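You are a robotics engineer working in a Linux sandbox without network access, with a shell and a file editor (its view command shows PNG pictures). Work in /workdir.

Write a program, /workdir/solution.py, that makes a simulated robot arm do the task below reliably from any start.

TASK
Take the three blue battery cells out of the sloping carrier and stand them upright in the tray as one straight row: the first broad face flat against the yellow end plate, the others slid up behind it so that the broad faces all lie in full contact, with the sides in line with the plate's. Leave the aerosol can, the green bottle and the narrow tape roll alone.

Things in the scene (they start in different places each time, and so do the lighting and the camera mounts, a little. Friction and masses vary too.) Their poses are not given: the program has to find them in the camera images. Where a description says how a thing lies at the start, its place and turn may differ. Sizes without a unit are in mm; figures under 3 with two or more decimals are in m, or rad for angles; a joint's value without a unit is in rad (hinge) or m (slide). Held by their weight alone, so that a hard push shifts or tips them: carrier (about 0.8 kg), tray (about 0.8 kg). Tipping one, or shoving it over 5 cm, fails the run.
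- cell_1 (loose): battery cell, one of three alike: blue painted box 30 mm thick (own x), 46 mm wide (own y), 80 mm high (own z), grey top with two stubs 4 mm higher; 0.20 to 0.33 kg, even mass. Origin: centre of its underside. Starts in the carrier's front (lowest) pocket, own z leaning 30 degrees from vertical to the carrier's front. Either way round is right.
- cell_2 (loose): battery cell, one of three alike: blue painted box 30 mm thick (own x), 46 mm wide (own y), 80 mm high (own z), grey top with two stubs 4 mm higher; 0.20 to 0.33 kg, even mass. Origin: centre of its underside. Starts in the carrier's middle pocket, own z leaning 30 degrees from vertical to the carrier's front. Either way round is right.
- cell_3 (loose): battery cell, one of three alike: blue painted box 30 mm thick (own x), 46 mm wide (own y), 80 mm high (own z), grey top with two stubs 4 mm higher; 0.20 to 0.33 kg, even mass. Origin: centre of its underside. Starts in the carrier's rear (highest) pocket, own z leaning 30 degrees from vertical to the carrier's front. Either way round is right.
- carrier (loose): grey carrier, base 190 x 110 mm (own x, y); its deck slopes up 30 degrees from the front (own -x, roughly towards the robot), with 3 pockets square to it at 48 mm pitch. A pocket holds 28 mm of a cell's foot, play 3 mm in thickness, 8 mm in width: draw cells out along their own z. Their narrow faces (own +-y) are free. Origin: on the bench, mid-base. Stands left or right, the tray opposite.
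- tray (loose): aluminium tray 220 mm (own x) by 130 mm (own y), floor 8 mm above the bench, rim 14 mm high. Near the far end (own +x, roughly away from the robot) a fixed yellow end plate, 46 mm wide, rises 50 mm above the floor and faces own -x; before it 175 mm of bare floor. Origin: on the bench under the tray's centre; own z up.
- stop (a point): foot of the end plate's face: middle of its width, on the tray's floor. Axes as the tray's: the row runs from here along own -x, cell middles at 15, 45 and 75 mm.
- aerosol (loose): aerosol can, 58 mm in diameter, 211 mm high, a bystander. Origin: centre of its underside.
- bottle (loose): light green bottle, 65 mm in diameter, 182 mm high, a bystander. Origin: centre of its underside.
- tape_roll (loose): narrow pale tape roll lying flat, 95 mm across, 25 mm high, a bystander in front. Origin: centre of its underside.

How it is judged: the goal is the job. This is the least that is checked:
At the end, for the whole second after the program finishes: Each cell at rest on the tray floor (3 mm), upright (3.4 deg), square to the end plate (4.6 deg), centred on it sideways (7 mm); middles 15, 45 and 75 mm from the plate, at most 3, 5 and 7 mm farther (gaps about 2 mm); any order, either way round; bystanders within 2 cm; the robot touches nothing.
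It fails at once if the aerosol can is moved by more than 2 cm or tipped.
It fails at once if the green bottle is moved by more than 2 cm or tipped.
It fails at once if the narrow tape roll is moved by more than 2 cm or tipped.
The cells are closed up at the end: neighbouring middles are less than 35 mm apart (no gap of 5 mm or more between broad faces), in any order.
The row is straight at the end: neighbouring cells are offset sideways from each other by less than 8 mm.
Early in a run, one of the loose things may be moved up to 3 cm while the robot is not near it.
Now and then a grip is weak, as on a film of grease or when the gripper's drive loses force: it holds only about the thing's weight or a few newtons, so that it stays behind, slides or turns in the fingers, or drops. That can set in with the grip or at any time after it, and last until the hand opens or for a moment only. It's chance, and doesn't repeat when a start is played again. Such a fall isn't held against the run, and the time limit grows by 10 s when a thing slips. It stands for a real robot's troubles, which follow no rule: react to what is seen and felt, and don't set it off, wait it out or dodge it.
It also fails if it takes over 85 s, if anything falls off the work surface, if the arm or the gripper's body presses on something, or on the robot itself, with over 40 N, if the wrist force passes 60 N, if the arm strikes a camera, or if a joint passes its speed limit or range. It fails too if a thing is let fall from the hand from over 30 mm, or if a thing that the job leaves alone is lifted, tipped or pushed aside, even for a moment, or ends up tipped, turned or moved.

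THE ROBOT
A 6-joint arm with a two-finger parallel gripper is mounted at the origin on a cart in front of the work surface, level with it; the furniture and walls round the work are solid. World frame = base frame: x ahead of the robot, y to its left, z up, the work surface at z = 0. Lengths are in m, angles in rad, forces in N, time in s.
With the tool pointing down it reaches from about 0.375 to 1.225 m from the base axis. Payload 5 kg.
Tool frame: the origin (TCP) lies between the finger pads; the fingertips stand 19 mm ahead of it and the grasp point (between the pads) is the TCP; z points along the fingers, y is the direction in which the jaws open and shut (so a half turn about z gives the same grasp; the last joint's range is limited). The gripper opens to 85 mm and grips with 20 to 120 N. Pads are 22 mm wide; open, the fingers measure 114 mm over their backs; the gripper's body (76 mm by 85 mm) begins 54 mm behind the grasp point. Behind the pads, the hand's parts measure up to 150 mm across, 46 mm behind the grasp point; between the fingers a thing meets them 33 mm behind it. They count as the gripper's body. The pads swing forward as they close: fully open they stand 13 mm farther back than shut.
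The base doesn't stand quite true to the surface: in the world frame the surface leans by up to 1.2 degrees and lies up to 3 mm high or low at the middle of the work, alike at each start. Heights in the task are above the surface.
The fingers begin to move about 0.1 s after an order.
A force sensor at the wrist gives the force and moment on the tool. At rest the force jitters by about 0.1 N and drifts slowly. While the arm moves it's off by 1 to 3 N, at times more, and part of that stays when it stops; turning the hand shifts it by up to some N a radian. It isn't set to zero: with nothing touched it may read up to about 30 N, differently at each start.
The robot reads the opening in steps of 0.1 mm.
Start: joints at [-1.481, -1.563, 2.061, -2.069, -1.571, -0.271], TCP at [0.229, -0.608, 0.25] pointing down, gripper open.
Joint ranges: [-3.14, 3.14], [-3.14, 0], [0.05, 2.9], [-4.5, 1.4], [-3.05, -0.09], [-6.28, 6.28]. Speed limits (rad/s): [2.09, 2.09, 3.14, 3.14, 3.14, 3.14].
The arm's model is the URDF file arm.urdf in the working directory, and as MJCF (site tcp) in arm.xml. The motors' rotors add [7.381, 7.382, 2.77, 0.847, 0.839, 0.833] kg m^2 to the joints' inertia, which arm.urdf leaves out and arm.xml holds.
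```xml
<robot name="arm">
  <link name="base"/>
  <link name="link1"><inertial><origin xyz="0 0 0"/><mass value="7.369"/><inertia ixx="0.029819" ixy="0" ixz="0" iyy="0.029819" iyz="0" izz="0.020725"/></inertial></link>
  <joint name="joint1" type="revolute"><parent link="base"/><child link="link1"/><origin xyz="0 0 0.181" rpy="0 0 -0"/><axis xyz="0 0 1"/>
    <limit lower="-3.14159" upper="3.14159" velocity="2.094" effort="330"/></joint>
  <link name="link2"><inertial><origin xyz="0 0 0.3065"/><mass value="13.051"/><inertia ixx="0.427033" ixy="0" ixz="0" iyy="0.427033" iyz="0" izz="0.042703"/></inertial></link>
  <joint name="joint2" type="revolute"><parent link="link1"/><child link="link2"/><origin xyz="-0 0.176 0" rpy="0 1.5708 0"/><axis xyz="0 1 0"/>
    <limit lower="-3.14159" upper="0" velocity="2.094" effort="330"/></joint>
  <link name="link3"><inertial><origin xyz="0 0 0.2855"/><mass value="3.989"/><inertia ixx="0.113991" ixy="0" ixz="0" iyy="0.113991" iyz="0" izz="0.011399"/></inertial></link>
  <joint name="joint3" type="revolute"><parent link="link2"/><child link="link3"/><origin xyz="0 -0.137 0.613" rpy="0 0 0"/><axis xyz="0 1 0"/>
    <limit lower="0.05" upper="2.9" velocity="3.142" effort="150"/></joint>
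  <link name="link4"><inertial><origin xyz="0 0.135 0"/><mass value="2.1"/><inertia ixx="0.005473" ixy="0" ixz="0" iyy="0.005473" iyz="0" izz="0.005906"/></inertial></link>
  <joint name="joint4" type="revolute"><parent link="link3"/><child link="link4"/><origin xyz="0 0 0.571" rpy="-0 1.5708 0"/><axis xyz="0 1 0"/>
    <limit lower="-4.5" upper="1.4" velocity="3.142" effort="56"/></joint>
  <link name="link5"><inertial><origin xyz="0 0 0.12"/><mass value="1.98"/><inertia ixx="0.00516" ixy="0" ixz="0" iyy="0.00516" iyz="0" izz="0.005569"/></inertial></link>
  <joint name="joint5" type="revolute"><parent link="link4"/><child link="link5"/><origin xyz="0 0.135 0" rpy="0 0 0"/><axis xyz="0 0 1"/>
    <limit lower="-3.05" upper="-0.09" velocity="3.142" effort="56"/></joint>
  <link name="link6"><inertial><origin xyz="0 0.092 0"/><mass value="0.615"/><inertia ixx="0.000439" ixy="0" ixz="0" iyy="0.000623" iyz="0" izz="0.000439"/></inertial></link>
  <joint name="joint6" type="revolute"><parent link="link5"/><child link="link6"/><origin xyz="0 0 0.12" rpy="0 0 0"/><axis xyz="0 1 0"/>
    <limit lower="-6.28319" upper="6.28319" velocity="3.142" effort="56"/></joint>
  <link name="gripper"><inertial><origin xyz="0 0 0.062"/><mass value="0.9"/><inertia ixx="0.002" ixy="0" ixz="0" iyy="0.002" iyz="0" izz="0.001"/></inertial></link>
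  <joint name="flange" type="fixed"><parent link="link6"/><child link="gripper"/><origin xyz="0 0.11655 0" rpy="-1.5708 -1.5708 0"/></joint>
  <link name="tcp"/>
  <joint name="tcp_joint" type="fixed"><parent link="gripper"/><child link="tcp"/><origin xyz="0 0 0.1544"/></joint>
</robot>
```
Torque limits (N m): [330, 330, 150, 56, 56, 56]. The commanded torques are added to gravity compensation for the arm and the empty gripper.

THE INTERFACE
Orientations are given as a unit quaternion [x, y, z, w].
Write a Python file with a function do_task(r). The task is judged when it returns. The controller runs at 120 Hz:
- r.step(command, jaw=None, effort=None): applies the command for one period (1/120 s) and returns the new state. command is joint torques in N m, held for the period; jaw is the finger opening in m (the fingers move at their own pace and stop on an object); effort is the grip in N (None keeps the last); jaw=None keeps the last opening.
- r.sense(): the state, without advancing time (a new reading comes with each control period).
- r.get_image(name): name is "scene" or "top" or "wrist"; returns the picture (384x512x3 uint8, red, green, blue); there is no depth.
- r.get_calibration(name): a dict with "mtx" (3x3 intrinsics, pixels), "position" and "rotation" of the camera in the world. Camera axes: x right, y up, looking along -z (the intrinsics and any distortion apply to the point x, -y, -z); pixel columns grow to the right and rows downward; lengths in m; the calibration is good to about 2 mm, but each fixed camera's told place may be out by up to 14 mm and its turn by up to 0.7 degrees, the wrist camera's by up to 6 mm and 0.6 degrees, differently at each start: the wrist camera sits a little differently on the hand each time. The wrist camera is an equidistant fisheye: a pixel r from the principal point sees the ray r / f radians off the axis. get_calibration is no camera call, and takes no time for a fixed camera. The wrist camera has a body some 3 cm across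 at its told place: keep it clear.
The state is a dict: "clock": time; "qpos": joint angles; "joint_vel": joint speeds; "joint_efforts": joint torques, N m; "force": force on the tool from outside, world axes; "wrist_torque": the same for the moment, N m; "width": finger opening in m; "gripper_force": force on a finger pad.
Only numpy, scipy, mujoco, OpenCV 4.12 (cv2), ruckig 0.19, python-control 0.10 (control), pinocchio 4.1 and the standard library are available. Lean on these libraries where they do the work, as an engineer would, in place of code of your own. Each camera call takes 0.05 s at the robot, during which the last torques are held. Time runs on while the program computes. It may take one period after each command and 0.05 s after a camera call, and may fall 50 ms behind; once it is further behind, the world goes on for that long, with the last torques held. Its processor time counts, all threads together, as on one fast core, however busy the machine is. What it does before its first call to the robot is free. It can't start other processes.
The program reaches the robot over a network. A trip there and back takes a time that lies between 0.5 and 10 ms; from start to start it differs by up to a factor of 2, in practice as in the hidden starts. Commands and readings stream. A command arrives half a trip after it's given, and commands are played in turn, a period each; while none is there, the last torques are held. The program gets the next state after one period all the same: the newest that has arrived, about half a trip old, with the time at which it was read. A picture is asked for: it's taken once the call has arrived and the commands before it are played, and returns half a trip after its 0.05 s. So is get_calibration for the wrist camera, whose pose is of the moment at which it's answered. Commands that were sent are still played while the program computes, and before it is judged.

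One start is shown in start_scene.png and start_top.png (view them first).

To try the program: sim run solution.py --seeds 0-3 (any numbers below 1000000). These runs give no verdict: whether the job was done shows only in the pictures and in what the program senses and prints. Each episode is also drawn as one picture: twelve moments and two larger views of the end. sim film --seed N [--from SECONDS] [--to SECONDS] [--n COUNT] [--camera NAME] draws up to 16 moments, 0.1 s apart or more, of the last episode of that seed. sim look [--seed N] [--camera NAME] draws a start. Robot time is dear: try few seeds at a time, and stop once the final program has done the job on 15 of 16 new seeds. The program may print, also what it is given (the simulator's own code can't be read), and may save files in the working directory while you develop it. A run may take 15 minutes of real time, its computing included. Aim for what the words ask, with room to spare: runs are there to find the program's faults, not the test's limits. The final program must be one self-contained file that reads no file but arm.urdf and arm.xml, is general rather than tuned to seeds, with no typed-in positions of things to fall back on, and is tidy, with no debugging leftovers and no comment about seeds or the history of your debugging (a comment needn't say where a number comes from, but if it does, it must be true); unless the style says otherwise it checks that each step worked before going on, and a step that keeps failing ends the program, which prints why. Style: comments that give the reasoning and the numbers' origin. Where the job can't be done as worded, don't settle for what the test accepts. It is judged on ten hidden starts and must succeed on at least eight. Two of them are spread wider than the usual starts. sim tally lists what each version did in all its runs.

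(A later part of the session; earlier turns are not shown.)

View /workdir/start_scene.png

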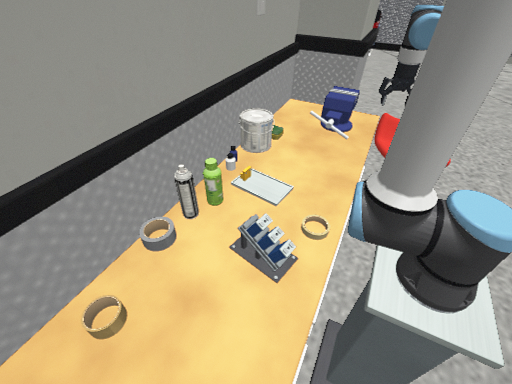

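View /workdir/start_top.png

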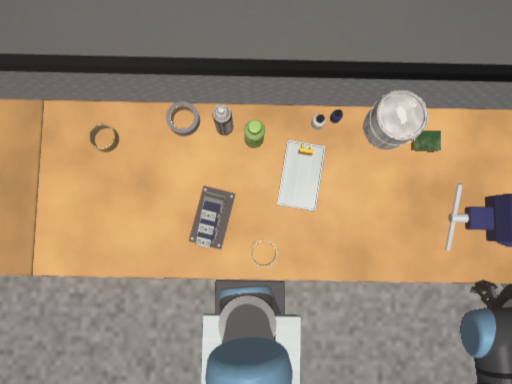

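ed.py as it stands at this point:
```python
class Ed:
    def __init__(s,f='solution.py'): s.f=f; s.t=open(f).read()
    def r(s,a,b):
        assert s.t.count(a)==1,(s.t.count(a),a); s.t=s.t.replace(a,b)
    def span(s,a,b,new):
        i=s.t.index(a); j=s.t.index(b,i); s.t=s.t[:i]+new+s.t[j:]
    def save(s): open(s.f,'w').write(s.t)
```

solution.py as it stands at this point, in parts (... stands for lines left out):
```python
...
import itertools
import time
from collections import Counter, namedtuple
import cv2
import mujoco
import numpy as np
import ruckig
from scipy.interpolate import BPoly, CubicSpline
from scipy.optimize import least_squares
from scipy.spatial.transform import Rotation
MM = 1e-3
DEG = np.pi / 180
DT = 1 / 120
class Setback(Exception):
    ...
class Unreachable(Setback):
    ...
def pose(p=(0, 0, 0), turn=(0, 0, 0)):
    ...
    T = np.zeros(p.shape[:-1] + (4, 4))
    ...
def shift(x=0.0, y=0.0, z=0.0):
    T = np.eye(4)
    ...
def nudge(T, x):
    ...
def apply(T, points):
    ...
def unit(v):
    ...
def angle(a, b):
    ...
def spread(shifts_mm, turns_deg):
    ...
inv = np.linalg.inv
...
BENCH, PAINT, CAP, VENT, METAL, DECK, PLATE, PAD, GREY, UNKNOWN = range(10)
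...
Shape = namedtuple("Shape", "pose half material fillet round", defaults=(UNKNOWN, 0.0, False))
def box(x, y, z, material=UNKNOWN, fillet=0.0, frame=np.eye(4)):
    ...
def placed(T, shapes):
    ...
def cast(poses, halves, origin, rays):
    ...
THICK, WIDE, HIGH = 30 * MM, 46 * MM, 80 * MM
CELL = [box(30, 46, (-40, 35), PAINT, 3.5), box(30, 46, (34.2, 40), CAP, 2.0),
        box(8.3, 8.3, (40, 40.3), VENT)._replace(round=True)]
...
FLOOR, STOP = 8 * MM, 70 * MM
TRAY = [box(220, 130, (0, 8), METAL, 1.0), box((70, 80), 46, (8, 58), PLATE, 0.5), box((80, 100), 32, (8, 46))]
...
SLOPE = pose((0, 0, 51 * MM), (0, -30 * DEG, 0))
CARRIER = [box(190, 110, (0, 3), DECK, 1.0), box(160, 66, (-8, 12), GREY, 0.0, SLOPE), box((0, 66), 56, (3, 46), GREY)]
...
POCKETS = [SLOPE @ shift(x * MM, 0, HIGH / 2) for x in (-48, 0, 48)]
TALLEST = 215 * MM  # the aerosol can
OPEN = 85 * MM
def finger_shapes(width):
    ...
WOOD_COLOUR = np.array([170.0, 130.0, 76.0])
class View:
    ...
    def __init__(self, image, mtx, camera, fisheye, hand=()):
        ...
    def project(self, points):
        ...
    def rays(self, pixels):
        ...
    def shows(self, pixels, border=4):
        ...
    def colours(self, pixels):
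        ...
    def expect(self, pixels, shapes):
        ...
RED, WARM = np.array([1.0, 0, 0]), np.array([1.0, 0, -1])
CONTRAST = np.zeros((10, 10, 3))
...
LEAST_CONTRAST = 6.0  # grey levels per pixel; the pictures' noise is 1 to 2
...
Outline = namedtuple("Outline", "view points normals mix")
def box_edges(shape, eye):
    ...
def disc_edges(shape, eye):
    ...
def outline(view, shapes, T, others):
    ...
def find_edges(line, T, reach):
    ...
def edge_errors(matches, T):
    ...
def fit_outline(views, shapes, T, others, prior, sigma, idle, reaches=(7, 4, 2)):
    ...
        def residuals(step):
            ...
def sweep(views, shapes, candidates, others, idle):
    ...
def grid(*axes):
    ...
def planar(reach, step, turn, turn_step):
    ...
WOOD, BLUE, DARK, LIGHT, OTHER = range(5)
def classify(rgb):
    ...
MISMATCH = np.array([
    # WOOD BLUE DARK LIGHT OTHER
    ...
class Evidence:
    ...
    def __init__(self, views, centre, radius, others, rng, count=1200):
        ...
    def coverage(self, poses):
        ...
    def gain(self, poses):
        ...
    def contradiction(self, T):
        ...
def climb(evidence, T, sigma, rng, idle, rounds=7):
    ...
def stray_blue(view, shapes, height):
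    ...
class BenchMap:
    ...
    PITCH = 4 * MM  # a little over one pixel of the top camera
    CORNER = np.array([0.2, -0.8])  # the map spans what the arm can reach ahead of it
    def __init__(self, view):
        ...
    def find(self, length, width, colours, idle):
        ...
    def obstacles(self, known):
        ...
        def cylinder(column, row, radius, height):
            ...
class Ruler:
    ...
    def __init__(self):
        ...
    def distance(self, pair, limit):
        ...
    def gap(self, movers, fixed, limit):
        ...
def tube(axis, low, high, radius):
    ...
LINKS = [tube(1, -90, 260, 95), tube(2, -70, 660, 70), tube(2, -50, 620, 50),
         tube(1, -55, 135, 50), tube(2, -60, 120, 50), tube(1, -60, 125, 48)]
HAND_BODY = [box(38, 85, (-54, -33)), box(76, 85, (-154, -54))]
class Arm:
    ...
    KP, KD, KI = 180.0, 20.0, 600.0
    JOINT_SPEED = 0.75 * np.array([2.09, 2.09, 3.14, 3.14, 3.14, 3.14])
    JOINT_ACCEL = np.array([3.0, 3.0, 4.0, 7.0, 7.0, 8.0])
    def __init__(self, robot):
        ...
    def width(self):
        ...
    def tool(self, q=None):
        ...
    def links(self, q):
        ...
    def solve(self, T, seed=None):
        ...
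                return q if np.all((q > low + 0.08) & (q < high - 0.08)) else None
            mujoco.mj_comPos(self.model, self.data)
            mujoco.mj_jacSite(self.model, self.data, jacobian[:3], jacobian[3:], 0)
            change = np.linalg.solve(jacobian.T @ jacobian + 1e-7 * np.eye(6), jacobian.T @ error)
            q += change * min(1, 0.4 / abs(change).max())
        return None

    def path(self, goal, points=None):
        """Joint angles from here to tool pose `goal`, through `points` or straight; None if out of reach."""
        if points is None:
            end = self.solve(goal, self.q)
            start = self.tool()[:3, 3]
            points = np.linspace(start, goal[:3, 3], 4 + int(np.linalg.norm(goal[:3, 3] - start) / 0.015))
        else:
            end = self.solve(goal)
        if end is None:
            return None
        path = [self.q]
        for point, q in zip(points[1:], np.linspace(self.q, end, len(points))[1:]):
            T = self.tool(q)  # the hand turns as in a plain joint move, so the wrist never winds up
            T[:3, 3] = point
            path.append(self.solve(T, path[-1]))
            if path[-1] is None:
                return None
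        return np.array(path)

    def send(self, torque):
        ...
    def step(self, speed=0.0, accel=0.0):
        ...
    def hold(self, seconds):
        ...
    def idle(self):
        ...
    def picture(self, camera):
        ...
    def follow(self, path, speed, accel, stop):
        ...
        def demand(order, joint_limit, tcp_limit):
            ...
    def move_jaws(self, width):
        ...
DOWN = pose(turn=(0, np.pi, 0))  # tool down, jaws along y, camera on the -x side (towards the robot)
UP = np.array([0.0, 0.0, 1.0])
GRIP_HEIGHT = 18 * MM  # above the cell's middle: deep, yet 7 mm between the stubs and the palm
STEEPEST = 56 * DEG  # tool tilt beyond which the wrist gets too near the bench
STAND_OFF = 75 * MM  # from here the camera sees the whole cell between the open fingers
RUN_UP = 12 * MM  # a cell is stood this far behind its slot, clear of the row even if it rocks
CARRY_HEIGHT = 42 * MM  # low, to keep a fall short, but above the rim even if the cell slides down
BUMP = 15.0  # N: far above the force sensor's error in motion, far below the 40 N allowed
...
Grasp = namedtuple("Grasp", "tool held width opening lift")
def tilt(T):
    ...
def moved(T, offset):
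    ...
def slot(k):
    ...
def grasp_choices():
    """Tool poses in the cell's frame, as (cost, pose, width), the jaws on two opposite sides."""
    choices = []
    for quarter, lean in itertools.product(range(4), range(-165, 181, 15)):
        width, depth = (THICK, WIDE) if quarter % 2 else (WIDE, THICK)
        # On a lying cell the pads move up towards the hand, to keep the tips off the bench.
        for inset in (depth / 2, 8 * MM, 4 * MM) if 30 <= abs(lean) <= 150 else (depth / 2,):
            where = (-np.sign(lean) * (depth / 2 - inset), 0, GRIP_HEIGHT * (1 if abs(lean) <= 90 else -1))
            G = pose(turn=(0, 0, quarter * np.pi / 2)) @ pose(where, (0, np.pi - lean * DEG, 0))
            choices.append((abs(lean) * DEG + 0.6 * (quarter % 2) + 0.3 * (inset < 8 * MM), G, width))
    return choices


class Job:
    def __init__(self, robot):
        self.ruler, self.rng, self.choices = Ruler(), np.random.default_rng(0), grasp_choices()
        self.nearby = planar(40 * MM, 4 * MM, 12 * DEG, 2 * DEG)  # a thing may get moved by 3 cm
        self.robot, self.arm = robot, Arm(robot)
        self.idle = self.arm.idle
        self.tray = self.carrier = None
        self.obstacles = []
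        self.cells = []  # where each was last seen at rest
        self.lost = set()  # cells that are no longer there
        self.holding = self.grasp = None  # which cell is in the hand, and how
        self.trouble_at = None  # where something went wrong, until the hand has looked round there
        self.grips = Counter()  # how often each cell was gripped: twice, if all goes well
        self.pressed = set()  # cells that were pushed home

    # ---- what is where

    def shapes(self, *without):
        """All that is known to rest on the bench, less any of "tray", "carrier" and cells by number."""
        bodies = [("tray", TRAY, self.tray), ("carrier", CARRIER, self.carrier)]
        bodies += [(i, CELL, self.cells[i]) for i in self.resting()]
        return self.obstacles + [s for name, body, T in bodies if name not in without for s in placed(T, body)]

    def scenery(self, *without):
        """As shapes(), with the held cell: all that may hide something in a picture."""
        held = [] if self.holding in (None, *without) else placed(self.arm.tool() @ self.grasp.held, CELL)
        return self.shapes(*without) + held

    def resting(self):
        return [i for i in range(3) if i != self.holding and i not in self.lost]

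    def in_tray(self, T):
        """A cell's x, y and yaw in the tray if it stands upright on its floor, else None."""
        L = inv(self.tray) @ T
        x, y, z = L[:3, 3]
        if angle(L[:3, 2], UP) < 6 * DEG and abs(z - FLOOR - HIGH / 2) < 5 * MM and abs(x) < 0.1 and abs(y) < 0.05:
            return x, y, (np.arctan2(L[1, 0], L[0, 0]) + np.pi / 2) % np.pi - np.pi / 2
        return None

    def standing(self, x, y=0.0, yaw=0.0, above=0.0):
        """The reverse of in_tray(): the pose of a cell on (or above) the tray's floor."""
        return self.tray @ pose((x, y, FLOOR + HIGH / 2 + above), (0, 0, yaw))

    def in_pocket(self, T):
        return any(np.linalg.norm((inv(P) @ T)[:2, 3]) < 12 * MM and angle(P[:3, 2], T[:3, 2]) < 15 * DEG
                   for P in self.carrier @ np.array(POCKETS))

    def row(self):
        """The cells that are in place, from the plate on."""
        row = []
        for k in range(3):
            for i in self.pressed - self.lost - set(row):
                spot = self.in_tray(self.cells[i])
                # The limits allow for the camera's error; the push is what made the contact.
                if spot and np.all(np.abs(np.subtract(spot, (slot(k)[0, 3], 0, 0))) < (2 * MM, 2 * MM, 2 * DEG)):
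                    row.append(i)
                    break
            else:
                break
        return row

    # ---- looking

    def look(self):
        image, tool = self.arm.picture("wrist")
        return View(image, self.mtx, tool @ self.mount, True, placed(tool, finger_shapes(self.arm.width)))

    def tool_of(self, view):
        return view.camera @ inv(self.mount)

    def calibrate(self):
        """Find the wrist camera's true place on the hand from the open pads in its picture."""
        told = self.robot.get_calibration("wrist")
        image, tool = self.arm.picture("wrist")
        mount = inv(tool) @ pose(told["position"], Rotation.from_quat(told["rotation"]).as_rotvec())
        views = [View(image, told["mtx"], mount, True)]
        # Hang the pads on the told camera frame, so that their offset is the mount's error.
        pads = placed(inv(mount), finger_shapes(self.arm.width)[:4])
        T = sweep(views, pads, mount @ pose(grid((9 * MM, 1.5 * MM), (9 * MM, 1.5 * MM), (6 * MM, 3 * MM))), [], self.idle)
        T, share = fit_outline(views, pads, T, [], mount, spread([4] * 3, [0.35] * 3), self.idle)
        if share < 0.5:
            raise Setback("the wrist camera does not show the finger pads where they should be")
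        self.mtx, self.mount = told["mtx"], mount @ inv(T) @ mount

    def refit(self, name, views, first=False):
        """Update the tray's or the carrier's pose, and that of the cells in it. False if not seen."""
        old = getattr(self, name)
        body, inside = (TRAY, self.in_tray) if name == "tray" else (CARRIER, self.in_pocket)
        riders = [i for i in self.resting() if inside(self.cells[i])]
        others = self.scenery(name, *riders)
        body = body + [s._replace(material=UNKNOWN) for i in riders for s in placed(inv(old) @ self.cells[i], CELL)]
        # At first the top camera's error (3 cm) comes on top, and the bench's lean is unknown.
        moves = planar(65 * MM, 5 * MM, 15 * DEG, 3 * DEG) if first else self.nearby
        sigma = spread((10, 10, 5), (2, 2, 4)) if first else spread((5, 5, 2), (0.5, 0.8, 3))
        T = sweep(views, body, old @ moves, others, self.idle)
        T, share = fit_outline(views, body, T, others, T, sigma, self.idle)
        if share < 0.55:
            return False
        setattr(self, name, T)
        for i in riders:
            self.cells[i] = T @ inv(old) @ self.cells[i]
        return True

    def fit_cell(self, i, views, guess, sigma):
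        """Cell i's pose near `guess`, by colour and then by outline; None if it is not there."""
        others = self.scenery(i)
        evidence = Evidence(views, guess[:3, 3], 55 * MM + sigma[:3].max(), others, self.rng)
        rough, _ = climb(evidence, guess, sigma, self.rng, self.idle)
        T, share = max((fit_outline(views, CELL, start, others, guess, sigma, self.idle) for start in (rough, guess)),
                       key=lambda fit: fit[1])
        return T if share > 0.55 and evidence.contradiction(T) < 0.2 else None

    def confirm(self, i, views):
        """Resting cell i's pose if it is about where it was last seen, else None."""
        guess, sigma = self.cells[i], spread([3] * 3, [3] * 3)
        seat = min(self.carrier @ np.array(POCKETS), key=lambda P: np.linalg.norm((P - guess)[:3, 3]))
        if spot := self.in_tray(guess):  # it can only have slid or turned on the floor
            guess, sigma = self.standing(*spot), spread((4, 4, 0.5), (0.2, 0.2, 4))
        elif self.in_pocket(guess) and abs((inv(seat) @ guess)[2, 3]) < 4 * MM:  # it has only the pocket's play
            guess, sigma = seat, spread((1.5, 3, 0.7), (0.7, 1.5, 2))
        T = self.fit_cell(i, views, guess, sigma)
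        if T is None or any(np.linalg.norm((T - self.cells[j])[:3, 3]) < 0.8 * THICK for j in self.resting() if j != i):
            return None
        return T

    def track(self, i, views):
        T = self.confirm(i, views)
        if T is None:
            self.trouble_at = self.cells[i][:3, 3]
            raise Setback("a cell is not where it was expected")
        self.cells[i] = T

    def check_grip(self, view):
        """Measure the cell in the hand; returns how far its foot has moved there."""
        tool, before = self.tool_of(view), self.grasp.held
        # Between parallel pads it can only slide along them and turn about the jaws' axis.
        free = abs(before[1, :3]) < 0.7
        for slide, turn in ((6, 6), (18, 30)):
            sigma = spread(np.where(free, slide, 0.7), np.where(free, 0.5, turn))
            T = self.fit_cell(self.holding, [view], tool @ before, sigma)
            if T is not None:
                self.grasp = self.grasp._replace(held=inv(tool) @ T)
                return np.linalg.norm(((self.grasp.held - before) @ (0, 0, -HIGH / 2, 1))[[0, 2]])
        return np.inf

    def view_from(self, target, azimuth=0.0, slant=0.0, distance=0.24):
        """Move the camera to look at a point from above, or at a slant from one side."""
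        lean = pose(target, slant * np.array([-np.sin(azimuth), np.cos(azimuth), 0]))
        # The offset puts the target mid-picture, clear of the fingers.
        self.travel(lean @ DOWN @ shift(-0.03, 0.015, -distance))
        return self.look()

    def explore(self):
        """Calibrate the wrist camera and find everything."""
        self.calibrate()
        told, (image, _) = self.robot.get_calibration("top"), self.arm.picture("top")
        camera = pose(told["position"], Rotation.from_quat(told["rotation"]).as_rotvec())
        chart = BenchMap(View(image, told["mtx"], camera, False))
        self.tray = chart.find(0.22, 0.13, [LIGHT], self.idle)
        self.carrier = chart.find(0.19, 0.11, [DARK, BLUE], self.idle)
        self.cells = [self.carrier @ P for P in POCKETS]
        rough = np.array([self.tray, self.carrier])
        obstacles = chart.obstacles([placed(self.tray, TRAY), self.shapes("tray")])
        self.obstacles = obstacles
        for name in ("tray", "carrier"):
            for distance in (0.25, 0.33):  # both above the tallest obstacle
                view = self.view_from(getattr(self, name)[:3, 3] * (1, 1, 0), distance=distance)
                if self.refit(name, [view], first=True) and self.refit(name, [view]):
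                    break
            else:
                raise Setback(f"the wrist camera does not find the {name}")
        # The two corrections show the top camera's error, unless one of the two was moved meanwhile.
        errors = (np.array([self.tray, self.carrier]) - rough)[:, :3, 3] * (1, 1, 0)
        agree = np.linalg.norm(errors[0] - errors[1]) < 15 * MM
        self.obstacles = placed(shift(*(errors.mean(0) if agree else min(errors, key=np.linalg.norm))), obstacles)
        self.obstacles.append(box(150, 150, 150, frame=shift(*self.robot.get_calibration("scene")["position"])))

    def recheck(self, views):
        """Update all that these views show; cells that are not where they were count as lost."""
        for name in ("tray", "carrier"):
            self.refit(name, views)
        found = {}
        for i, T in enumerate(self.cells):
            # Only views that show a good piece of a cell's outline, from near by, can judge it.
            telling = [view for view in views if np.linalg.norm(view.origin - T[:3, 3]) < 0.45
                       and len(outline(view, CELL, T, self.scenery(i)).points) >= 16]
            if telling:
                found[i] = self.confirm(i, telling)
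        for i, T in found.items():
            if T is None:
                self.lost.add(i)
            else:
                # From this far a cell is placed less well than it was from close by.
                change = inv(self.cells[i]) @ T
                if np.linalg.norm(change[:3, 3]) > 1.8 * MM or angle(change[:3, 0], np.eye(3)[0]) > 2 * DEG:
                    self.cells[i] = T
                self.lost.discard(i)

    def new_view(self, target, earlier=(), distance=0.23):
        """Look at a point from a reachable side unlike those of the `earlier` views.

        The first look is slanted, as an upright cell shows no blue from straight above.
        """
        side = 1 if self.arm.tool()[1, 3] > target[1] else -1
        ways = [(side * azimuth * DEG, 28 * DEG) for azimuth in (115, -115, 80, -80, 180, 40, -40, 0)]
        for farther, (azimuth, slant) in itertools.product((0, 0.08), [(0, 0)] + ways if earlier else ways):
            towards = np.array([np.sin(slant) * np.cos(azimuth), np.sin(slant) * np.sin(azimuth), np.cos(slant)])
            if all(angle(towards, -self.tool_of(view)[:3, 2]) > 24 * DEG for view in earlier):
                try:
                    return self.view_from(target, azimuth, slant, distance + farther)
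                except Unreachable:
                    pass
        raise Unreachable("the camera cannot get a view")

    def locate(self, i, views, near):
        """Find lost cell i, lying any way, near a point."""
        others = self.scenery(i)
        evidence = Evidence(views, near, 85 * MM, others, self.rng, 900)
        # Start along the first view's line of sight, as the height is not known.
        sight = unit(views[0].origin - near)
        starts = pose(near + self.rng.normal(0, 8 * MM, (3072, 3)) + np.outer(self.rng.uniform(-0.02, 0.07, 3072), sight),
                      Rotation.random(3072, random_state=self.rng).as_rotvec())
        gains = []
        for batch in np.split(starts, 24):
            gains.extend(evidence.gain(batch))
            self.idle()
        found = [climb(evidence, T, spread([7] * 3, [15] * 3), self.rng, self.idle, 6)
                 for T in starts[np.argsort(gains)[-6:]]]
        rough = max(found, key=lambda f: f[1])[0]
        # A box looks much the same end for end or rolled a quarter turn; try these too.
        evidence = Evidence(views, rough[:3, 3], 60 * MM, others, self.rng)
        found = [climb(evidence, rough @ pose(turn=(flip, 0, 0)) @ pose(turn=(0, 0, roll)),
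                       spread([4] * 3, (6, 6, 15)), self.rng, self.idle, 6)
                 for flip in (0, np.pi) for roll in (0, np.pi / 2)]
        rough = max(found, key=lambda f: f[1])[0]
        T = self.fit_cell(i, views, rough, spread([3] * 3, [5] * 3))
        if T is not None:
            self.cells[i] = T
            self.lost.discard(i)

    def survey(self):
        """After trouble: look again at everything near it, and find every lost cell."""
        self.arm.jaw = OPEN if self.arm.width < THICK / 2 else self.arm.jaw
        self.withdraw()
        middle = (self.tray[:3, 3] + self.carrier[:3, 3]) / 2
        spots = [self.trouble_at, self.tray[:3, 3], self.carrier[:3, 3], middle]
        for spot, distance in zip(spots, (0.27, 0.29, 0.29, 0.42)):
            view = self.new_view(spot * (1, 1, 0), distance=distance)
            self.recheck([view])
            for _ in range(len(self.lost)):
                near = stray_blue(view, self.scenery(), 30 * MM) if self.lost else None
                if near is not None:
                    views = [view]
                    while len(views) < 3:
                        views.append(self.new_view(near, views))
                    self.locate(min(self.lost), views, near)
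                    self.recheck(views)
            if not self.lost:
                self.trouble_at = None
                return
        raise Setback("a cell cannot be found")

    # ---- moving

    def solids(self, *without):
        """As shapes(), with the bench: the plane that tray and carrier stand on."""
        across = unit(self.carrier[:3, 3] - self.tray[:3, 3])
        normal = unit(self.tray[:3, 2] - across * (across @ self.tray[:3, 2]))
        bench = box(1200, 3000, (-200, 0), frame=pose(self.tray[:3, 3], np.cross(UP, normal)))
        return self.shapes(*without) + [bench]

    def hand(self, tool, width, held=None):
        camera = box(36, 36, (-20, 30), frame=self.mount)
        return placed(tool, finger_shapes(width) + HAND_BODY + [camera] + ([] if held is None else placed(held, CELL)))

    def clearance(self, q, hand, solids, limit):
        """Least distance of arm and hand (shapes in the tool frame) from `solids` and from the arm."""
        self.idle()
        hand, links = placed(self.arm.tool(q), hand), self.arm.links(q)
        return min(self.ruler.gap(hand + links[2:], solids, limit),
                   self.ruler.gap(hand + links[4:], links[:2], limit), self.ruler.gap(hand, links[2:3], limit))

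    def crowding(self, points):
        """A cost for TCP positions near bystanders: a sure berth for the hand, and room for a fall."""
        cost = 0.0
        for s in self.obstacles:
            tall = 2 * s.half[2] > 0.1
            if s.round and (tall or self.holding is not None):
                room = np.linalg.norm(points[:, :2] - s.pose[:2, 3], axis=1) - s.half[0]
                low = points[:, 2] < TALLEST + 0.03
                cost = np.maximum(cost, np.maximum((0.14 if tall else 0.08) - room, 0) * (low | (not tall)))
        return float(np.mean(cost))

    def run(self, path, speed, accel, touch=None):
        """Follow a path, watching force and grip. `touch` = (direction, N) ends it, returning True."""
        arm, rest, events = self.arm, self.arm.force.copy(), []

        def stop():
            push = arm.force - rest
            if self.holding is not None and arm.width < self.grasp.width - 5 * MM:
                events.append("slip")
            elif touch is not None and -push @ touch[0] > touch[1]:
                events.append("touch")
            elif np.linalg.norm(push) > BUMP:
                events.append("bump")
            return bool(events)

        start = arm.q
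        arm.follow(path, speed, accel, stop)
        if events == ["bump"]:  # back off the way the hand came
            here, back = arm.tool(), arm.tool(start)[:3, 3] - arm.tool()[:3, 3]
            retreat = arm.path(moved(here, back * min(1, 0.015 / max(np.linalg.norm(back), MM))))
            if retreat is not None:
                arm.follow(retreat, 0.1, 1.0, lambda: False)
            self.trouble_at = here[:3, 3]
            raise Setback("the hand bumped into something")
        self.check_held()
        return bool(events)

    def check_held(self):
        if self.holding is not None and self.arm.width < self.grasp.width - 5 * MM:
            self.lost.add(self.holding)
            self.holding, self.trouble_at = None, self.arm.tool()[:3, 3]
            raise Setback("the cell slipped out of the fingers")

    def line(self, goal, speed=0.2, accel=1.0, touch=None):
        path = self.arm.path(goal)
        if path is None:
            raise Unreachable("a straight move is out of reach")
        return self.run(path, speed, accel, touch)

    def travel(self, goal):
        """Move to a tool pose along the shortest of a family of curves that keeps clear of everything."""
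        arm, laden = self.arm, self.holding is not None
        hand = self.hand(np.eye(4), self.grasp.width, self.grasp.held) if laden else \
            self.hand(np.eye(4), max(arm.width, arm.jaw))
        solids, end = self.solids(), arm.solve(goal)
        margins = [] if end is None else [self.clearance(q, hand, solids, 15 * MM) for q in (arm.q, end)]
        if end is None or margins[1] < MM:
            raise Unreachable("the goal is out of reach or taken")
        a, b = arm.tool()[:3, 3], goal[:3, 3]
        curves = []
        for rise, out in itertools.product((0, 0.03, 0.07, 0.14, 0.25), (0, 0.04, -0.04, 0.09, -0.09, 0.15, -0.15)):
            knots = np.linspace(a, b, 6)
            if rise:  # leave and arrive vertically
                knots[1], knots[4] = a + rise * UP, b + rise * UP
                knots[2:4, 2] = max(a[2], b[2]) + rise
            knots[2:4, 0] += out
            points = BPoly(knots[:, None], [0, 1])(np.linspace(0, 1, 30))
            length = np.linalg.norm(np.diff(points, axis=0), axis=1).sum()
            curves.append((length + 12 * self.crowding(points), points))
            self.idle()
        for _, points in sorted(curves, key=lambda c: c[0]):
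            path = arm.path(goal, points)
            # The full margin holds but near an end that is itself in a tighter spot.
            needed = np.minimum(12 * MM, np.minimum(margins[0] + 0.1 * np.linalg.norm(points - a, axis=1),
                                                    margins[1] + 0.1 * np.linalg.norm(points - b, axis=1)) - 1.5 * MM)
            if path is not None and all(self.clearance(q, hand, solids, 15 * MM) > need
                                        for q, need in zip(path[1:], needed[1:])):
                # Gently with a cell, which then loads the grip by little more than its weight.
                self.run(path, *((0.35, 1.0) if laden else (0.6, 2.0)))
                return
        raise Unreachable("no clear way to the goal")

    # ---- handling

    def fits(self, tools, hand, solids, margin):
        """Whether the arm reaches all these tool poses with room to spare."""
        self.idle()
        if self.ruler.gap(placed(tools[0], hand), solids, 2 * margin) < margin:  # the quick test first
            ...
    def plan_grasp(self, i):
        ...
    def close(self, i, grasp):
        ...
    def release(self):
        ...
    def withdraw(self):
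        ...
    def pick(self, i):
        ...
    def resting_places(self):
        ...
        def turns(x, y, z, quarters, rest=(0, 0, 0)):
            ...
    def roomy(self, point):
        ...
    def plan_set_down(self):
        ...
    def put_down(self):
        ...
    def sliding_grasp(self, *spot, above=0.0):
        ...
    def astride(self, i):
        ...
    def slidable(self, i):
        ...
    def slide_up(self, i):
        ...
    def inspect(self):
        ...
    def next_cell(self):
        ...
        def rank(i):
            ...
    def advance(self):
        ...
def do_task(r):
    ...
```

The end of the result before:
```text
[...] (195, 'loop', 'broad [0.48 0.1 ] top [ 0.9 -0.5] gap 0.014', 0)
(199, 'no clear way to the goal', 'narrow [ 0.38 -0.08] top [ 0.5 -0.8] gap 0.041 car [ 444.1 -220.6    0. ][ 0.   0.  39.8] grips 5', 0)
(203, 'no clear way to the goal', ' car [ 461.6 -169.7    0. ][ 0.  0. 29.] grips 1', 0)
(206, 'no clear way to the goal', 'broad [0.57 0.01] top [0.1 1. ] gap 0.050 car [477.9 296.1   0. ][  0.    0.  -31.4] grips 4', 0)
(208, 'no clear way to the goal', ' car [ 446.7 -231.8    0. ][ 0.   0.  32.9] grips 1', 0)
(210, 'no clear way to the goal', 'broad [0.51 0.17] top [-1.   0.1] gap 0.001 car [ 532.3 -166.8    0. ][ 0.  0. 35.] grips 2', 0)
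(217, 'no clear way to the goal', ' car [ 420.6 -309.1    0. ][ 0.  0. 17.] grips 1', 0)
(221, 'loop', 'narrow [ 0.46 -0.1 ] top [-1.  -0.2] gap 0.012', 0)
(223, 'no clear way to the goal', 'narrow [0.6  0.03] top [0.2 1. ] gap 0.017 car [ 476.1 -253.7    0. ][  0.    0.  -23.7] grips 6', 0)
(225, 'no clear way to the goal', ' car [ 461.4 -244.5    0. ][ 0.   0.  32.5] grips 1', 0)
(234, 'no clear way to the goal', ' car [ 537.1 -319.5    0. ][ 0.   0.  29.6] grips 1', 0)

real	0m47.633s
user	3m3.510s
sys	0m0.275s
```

```bash
cd /workdir; python - <<'E'
from ed import Ed
e=Ed()
e.span("        a, b = arm.tool()[:3, 3], goal[:3, 3]\n        curves","    # ---- handling",'''        here = arm.tool()
        a, b = here[:3, 3], goal[:3, 3]
        along = np.linspace(0, 1, 30)
        curves = []
        # Bezier curves, bowed towards or away from the robot. Those that rise leave and
        # arrive either upright or along the fingers, and turn the hand mostly on the way.
        ends = [(0 * UP, 0 * UP)] + [(rise * leave, rise * arrive) for rise in (0.03, 0.07, 0.14, 0.25)
                                     for leave, arrive in ((UP, UP), (-here[:3, 2], -goal[:3, 2]))]
        for (leave, arrive), bow in itertools.product(ends, (0, 0.04, -0.04, 0.09, -0.09, 0.15, -0.15)):
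            knots = np.vstack([a, np.linspace(a + leave, b + arrive, 6)[[1, 2, 3, 4]], b])
            if leave.any():
                knots[1], knots[4], knots[2:4, 2] = a + leave, b + arrive, max(a[2] + leave[2], b[2] + arrive[2])
            knots[2:4, 0] += bow
            points = BPoly(knots[:, None], [0, 1])(along)
            length = np.linalg.norm(np.diff(points, axis=0), axis=1).sum()
            turned = along ** 2 * (3 - 2 * along) if leave.any() else along
            curves.append((length + 12 * self.crowding(points), points, turned))
            self.idle()
        curves.sort(key=lambda curve: curve[0])
        for margin, (_, points, turned) in itertools.product((12 * MM, 4 * MM), curves):
            path = arm.path(goal, points, turned)
            # The full margin holds but near an end that is itself in a tighter spot.
            near_ends = np.minimum(*(room - 1.5 * MM + 0.1 * np.linalg.norm(points - end, axis=1)
                                     for room, end in zip(margins, (a, b))))
            if path is not None and all(self.clearance(q, hand, solids, 15 * MM) > min(margin, need)
                                        for q, need in zip(path[1:], near_ends[1:])):
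                # Gently with a cell, which then loads the grip by little more than its weight.
                self.run(path, *((0.35, 1.0) if laden else (0.6, 2.0)))
                return
        raise Unreachable("no clear way to the goal")

''')
e.r("np.vstack([a, np.linspace(a + leave, b + arrive, 6)[[1, 2, 3, 4]], b])","np.linspace(a, b, 6)")
e.r('''    def path(self, goal, points=None):
        """Joint angles from here to tool pose `goal`, through `points` or straight; None if out of reach."""''','''    def path(self, goal, points=None, turned=None):
        """Joint angles from here to tool pose `goal`, or None if out of reach.

        The TCP goes straight, or through `points`, with the share `turned` of the turn done at each.
        """''')
e.r(" / 0.015))\n        else"," / 0.015))\n            turned = np.linspace(0, 1, len(points))\n        else")
e.r("""        for point, q in zip(points[1:], np.linspace(self.q, end, len(points))[1:]):
            T = self.tool(q)  # the hand turns as in a plain joint move, so the wrist never winds up""","""        for point, share in zip(points[1:], turned[1:]):
            T = self.tool(self.q + share * (end - self.q))  # turning as in a joint move never winds the wrist up""")
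e.save()
E
export OMP_NUM_THREADS=1 OPENBLAS_NUM_THREADS=1; python kin.py 0 240; for s in 78 103 169 17; do python kin.py $s 2>&1 | sed -n '1,14p;$p'; done
```

```text
Counter({'ok': 223, 'loop': 11, 'there is no clear grasp on a cell': 3, 'there is no room to put the cell down': 3})
times [44.62 47.41] [55.68 64.52 72.44]
(2, 'there is no clear grasp on a cell', 'narrow [0.47 0.16] top [-0.9 -0.4] gap 0.006 car [436.5 232.    0. ][ 0.   0.  18.3] grips 5', 0)
(17, 'loop', 'broad [0.54 0.05] top [-1. -0.] gap 0.006', 0)
(42, 'loop', 'narrow [ 0.56 -0.18] top [ 0.8 -0.6] gap 0.001', 0)
(47, 'loop', 'narrow [ 0.54 -0.25] top [ 0.3 -0.9] gap 0.001', 0)
(57, 'there is no clear grasp on a cell', 'broad [0.48 0.06] top [-0.8  0.6] gap 0.006 car [ 481.3 -186.6    0. ][  0.    0.  -27.5] grips 3', 0)
(70, 'there is no room to put the cell down', 'upside [ 0.47 -0.23] top [-0. -0.] gap 0.006 car [ 593.7 -262.9    0. ][ 0.   0.  -3.3] grips 4', 0)
(78, 'loop', 'broad [ 0.61 -0.01] top [0.2 1. ] gap 0.050', 0)
(83, 'there is no clear grasp on a cell', 'narrow [0.45 0.07] top [ 0.3 -1. ] gap 0.008 car [475.3 175.4   0. ][  0.    0.  -20.2] grips 1', 0)
(102, 'loop', 'broad [0.36 0.11] top [-0.2  1. ] gap 0.010', 0)
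(103, 'loop', 'narrow [0.4  0.25] top [-0.9 -0.5] gap 0.038', 0)
(130, 'loop', 'broad [0.44 0.15] top [-0.2  1. ] gap 0.012', 0)
(139, 'there is no room to put the cell down', 'upside [ 0.53 -0.22] top [-0.  0.] gap 0.001 car [433.3 309.    0. ][  0.   0. -33.] grips 2', 0)
(154, 'there is no room to put the cell down', 'upside [0.51 0.25] top [0. 0.] gap 0.001 car [ 455.9 -299.6    0. ][  0.    0.  -33.7] grips 2', 0)
(169, 'loop', 'broad [0.54 0.14] top [1.  0.1] gap 0.017', 0)
(173, 'loop', 'narrow [ 0.44 -0.09] top [-1.  0.] gap 0.008', 0)
(195, 'loop', 'broad [0.48 0.1 ] top [ 0.9 -0.5] gap 0.014', 0)
(221, 'loop', 'narrow [ 0.46 -0.1 ] top [-1.  -0.2] gap 0.012', 0)
pick (0,) 5.0 [-17.1 456.7  61.6][  1.2 -30.    4.6]
put_down () 8.9 [ 0.  0. 18.][-0.  0.  0.]
slide_up (0,) 13.7 [43. -0. 48.][0. 0. 0.]
pick (1,) 17.2 [ 24.3 460.1  85.6][  1.2 -30.    4.6]
put_down () 21.2 [ 0.  0. 18.][-0.  0.  0.]
pick (1,) 27.6 [ 80.4 273.5  15. ][-59.   75.3  59. ]
put_down () 31.6 [18.  0.  7.][-0. 90.  0.]
pick (1,) 36.2 [-55.  -0.  23.][-0. 90.  0.]
put_down () 39.5 [15.6  0.  11.4][ 0. 75. -0.]
pick (1,) 43.0 [-55.  -0.  23.][-0. 90.  0.]
put_down () 46.0 [15.6  0.  11.4][ 0. 75. -0.]
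pick (1,) 49.5 [-55.  -0.  23.][-0. 90.  0.]
put_down () 52.6 [15.6  0.  11.4][ 0. 75. -0.]
pick (1,) 56.0 [-55.  -0.  23.][-0. 90.  0.]
(78, 'loop', 'broad [ 0.61 -0.01] top [0.2 1. ] gap 0.050', 0)
pick (0,) 5.0 [-111.7  428.4   61.6][ -4.1 -29.8 -15.5]
put_down () 8.6 [-0.  0. 18.][0. 0. 0.]
pick (0,) 14.1 [-208.9  324.4   23. ][ 84.8 -35.4 -35.4]
put_down () 17.9 [-17.4   0.    4.7][-58.1 -58.1  75.7]
pick (0,) 23.7 [-55.  -0.  31.][ 69.3 -69.3 -69.3]
put_down () 27.0 [-17.4   0.    4.7][-58.1 -58.1  75.7]
pick (0,) 30.6 [-55.  -0.  31.][ 69.3 -69.3 -69.3]
put_down () 33.9 [-17.4   0.    4.7][-58.1 -58.1  75.7]
pick (0,) 37.5 [-55.  -0.  31.][ 69.3 -69.3 -69.3]
put_down () 40.8 [-17.4   0.    4.7][-58.1 -58.1  75.7]
pick (0,) 44.4 [-55.  -0.  31.][ 69.3 -69.3 -69.3]
put_down () 47.7 [-17.4   0.    4.7][-58.1 -58.1  75.7]
pick (0,) 51.3 [-55.  -0.  31.][ 69.3 -69.3 -69.3]
put_down () 54.6 [-17.4   0.    4.7][-58.1 -58.1  75.7]
(103, 'loop', 'narrow [0.4  0.25] top [-0.9 -0.5] gap 0.038', 0)
pick (0,) 5.0 [ -41.6 -366.3   61.6][ -5.7 -29.6 -21.2]
put_down () 9.0 [ 0.  0. 18.][-0.  0. -0.]
slide_up (0,) 14.3 [43.  0. 48.][0. 0. 0.]
pick (1,) 17.7 [  -3.  -381.6   85.6][ -5.7 -29.6 -21.2]
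put_down () 21.7 [ 0.  0. 18.][-0.  0. -0.]
slide_up (1,) 26.6 [13.1  0.  48. ][0. 0. 0.]
pick (2,) 30.1 [  35.7 -397.   109.6][ -5.7 -29.6 -21.2]
put_down () 34.0 [ 0.  0. 18.][-0.  0. -0.]
pick (2,) 39.5 [  -2.6 -110.5   15. ][-6.9 89.8  6.9]
put_down () 43.1 [18.  0. 11.][ 0. 90. -0.]
pick (2,) 47.5 [-55.   0.  23.][ 0. 90.  0.]
put_down () 50.5 [18.  0.  7.][ 0. 90.  0.]
pick (2,) 54.0 [-55.   0.  23.][ 0. 90.  0.]
put_down () 57.1 [18.  0.  7.][ 0. 90.  0.]
(169, 'loop', 'broad [0.54 0.14] top [1.  0.1] gap 0.017', 0)
pick (0,) 5.0 [-180.   273.5   61.6][ -3.1 -29.9 -11.7]
put_down () 9.1 [ 0.  0. 18.][-0.  0. -0.]
slide_up (0,) 15.5 [43. -0. 48.][ 0.  0. -0.]
pick (1,) 18.9 [-139.3  264.8   85.6][ -3.1 -29.9 -11.7]
put_down () 23.2 [-0.  0. 18.][-0.  0. -0.]
slide_up (1,) 29.3 [13. -0. 48.][ 0.  0. -0.]
pick (2,) 32.7 [-98.7 256.2 109.6][ -3.1 -29.9 -11.7]
put_down () 36.7 [ 0.  0. 18.][-0.  0. -0.]
pick (2,) 42.2 [-70.9 158.2  15. ][-127.     0.6  127. ]
put_down () 45.9 [10.1  0.  18.5][155.9   0.  -90. ]
pick (2,) 51.9 [-55.   -0.1  23. ][ 0. 90.  0.]
put_down () 56.3 [18.  0.  7.][-0. 90.  0.]
pick (2,) 59.8 [-55.  -0.  23.][ 0. 90.  0.]
put_down () 62.9 [18.  0.  7.][-0. 90.  0.]
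(17, 'loop', 'broad [0.54 0.05] top [-1. -0.] gap 0.006', 0)
```

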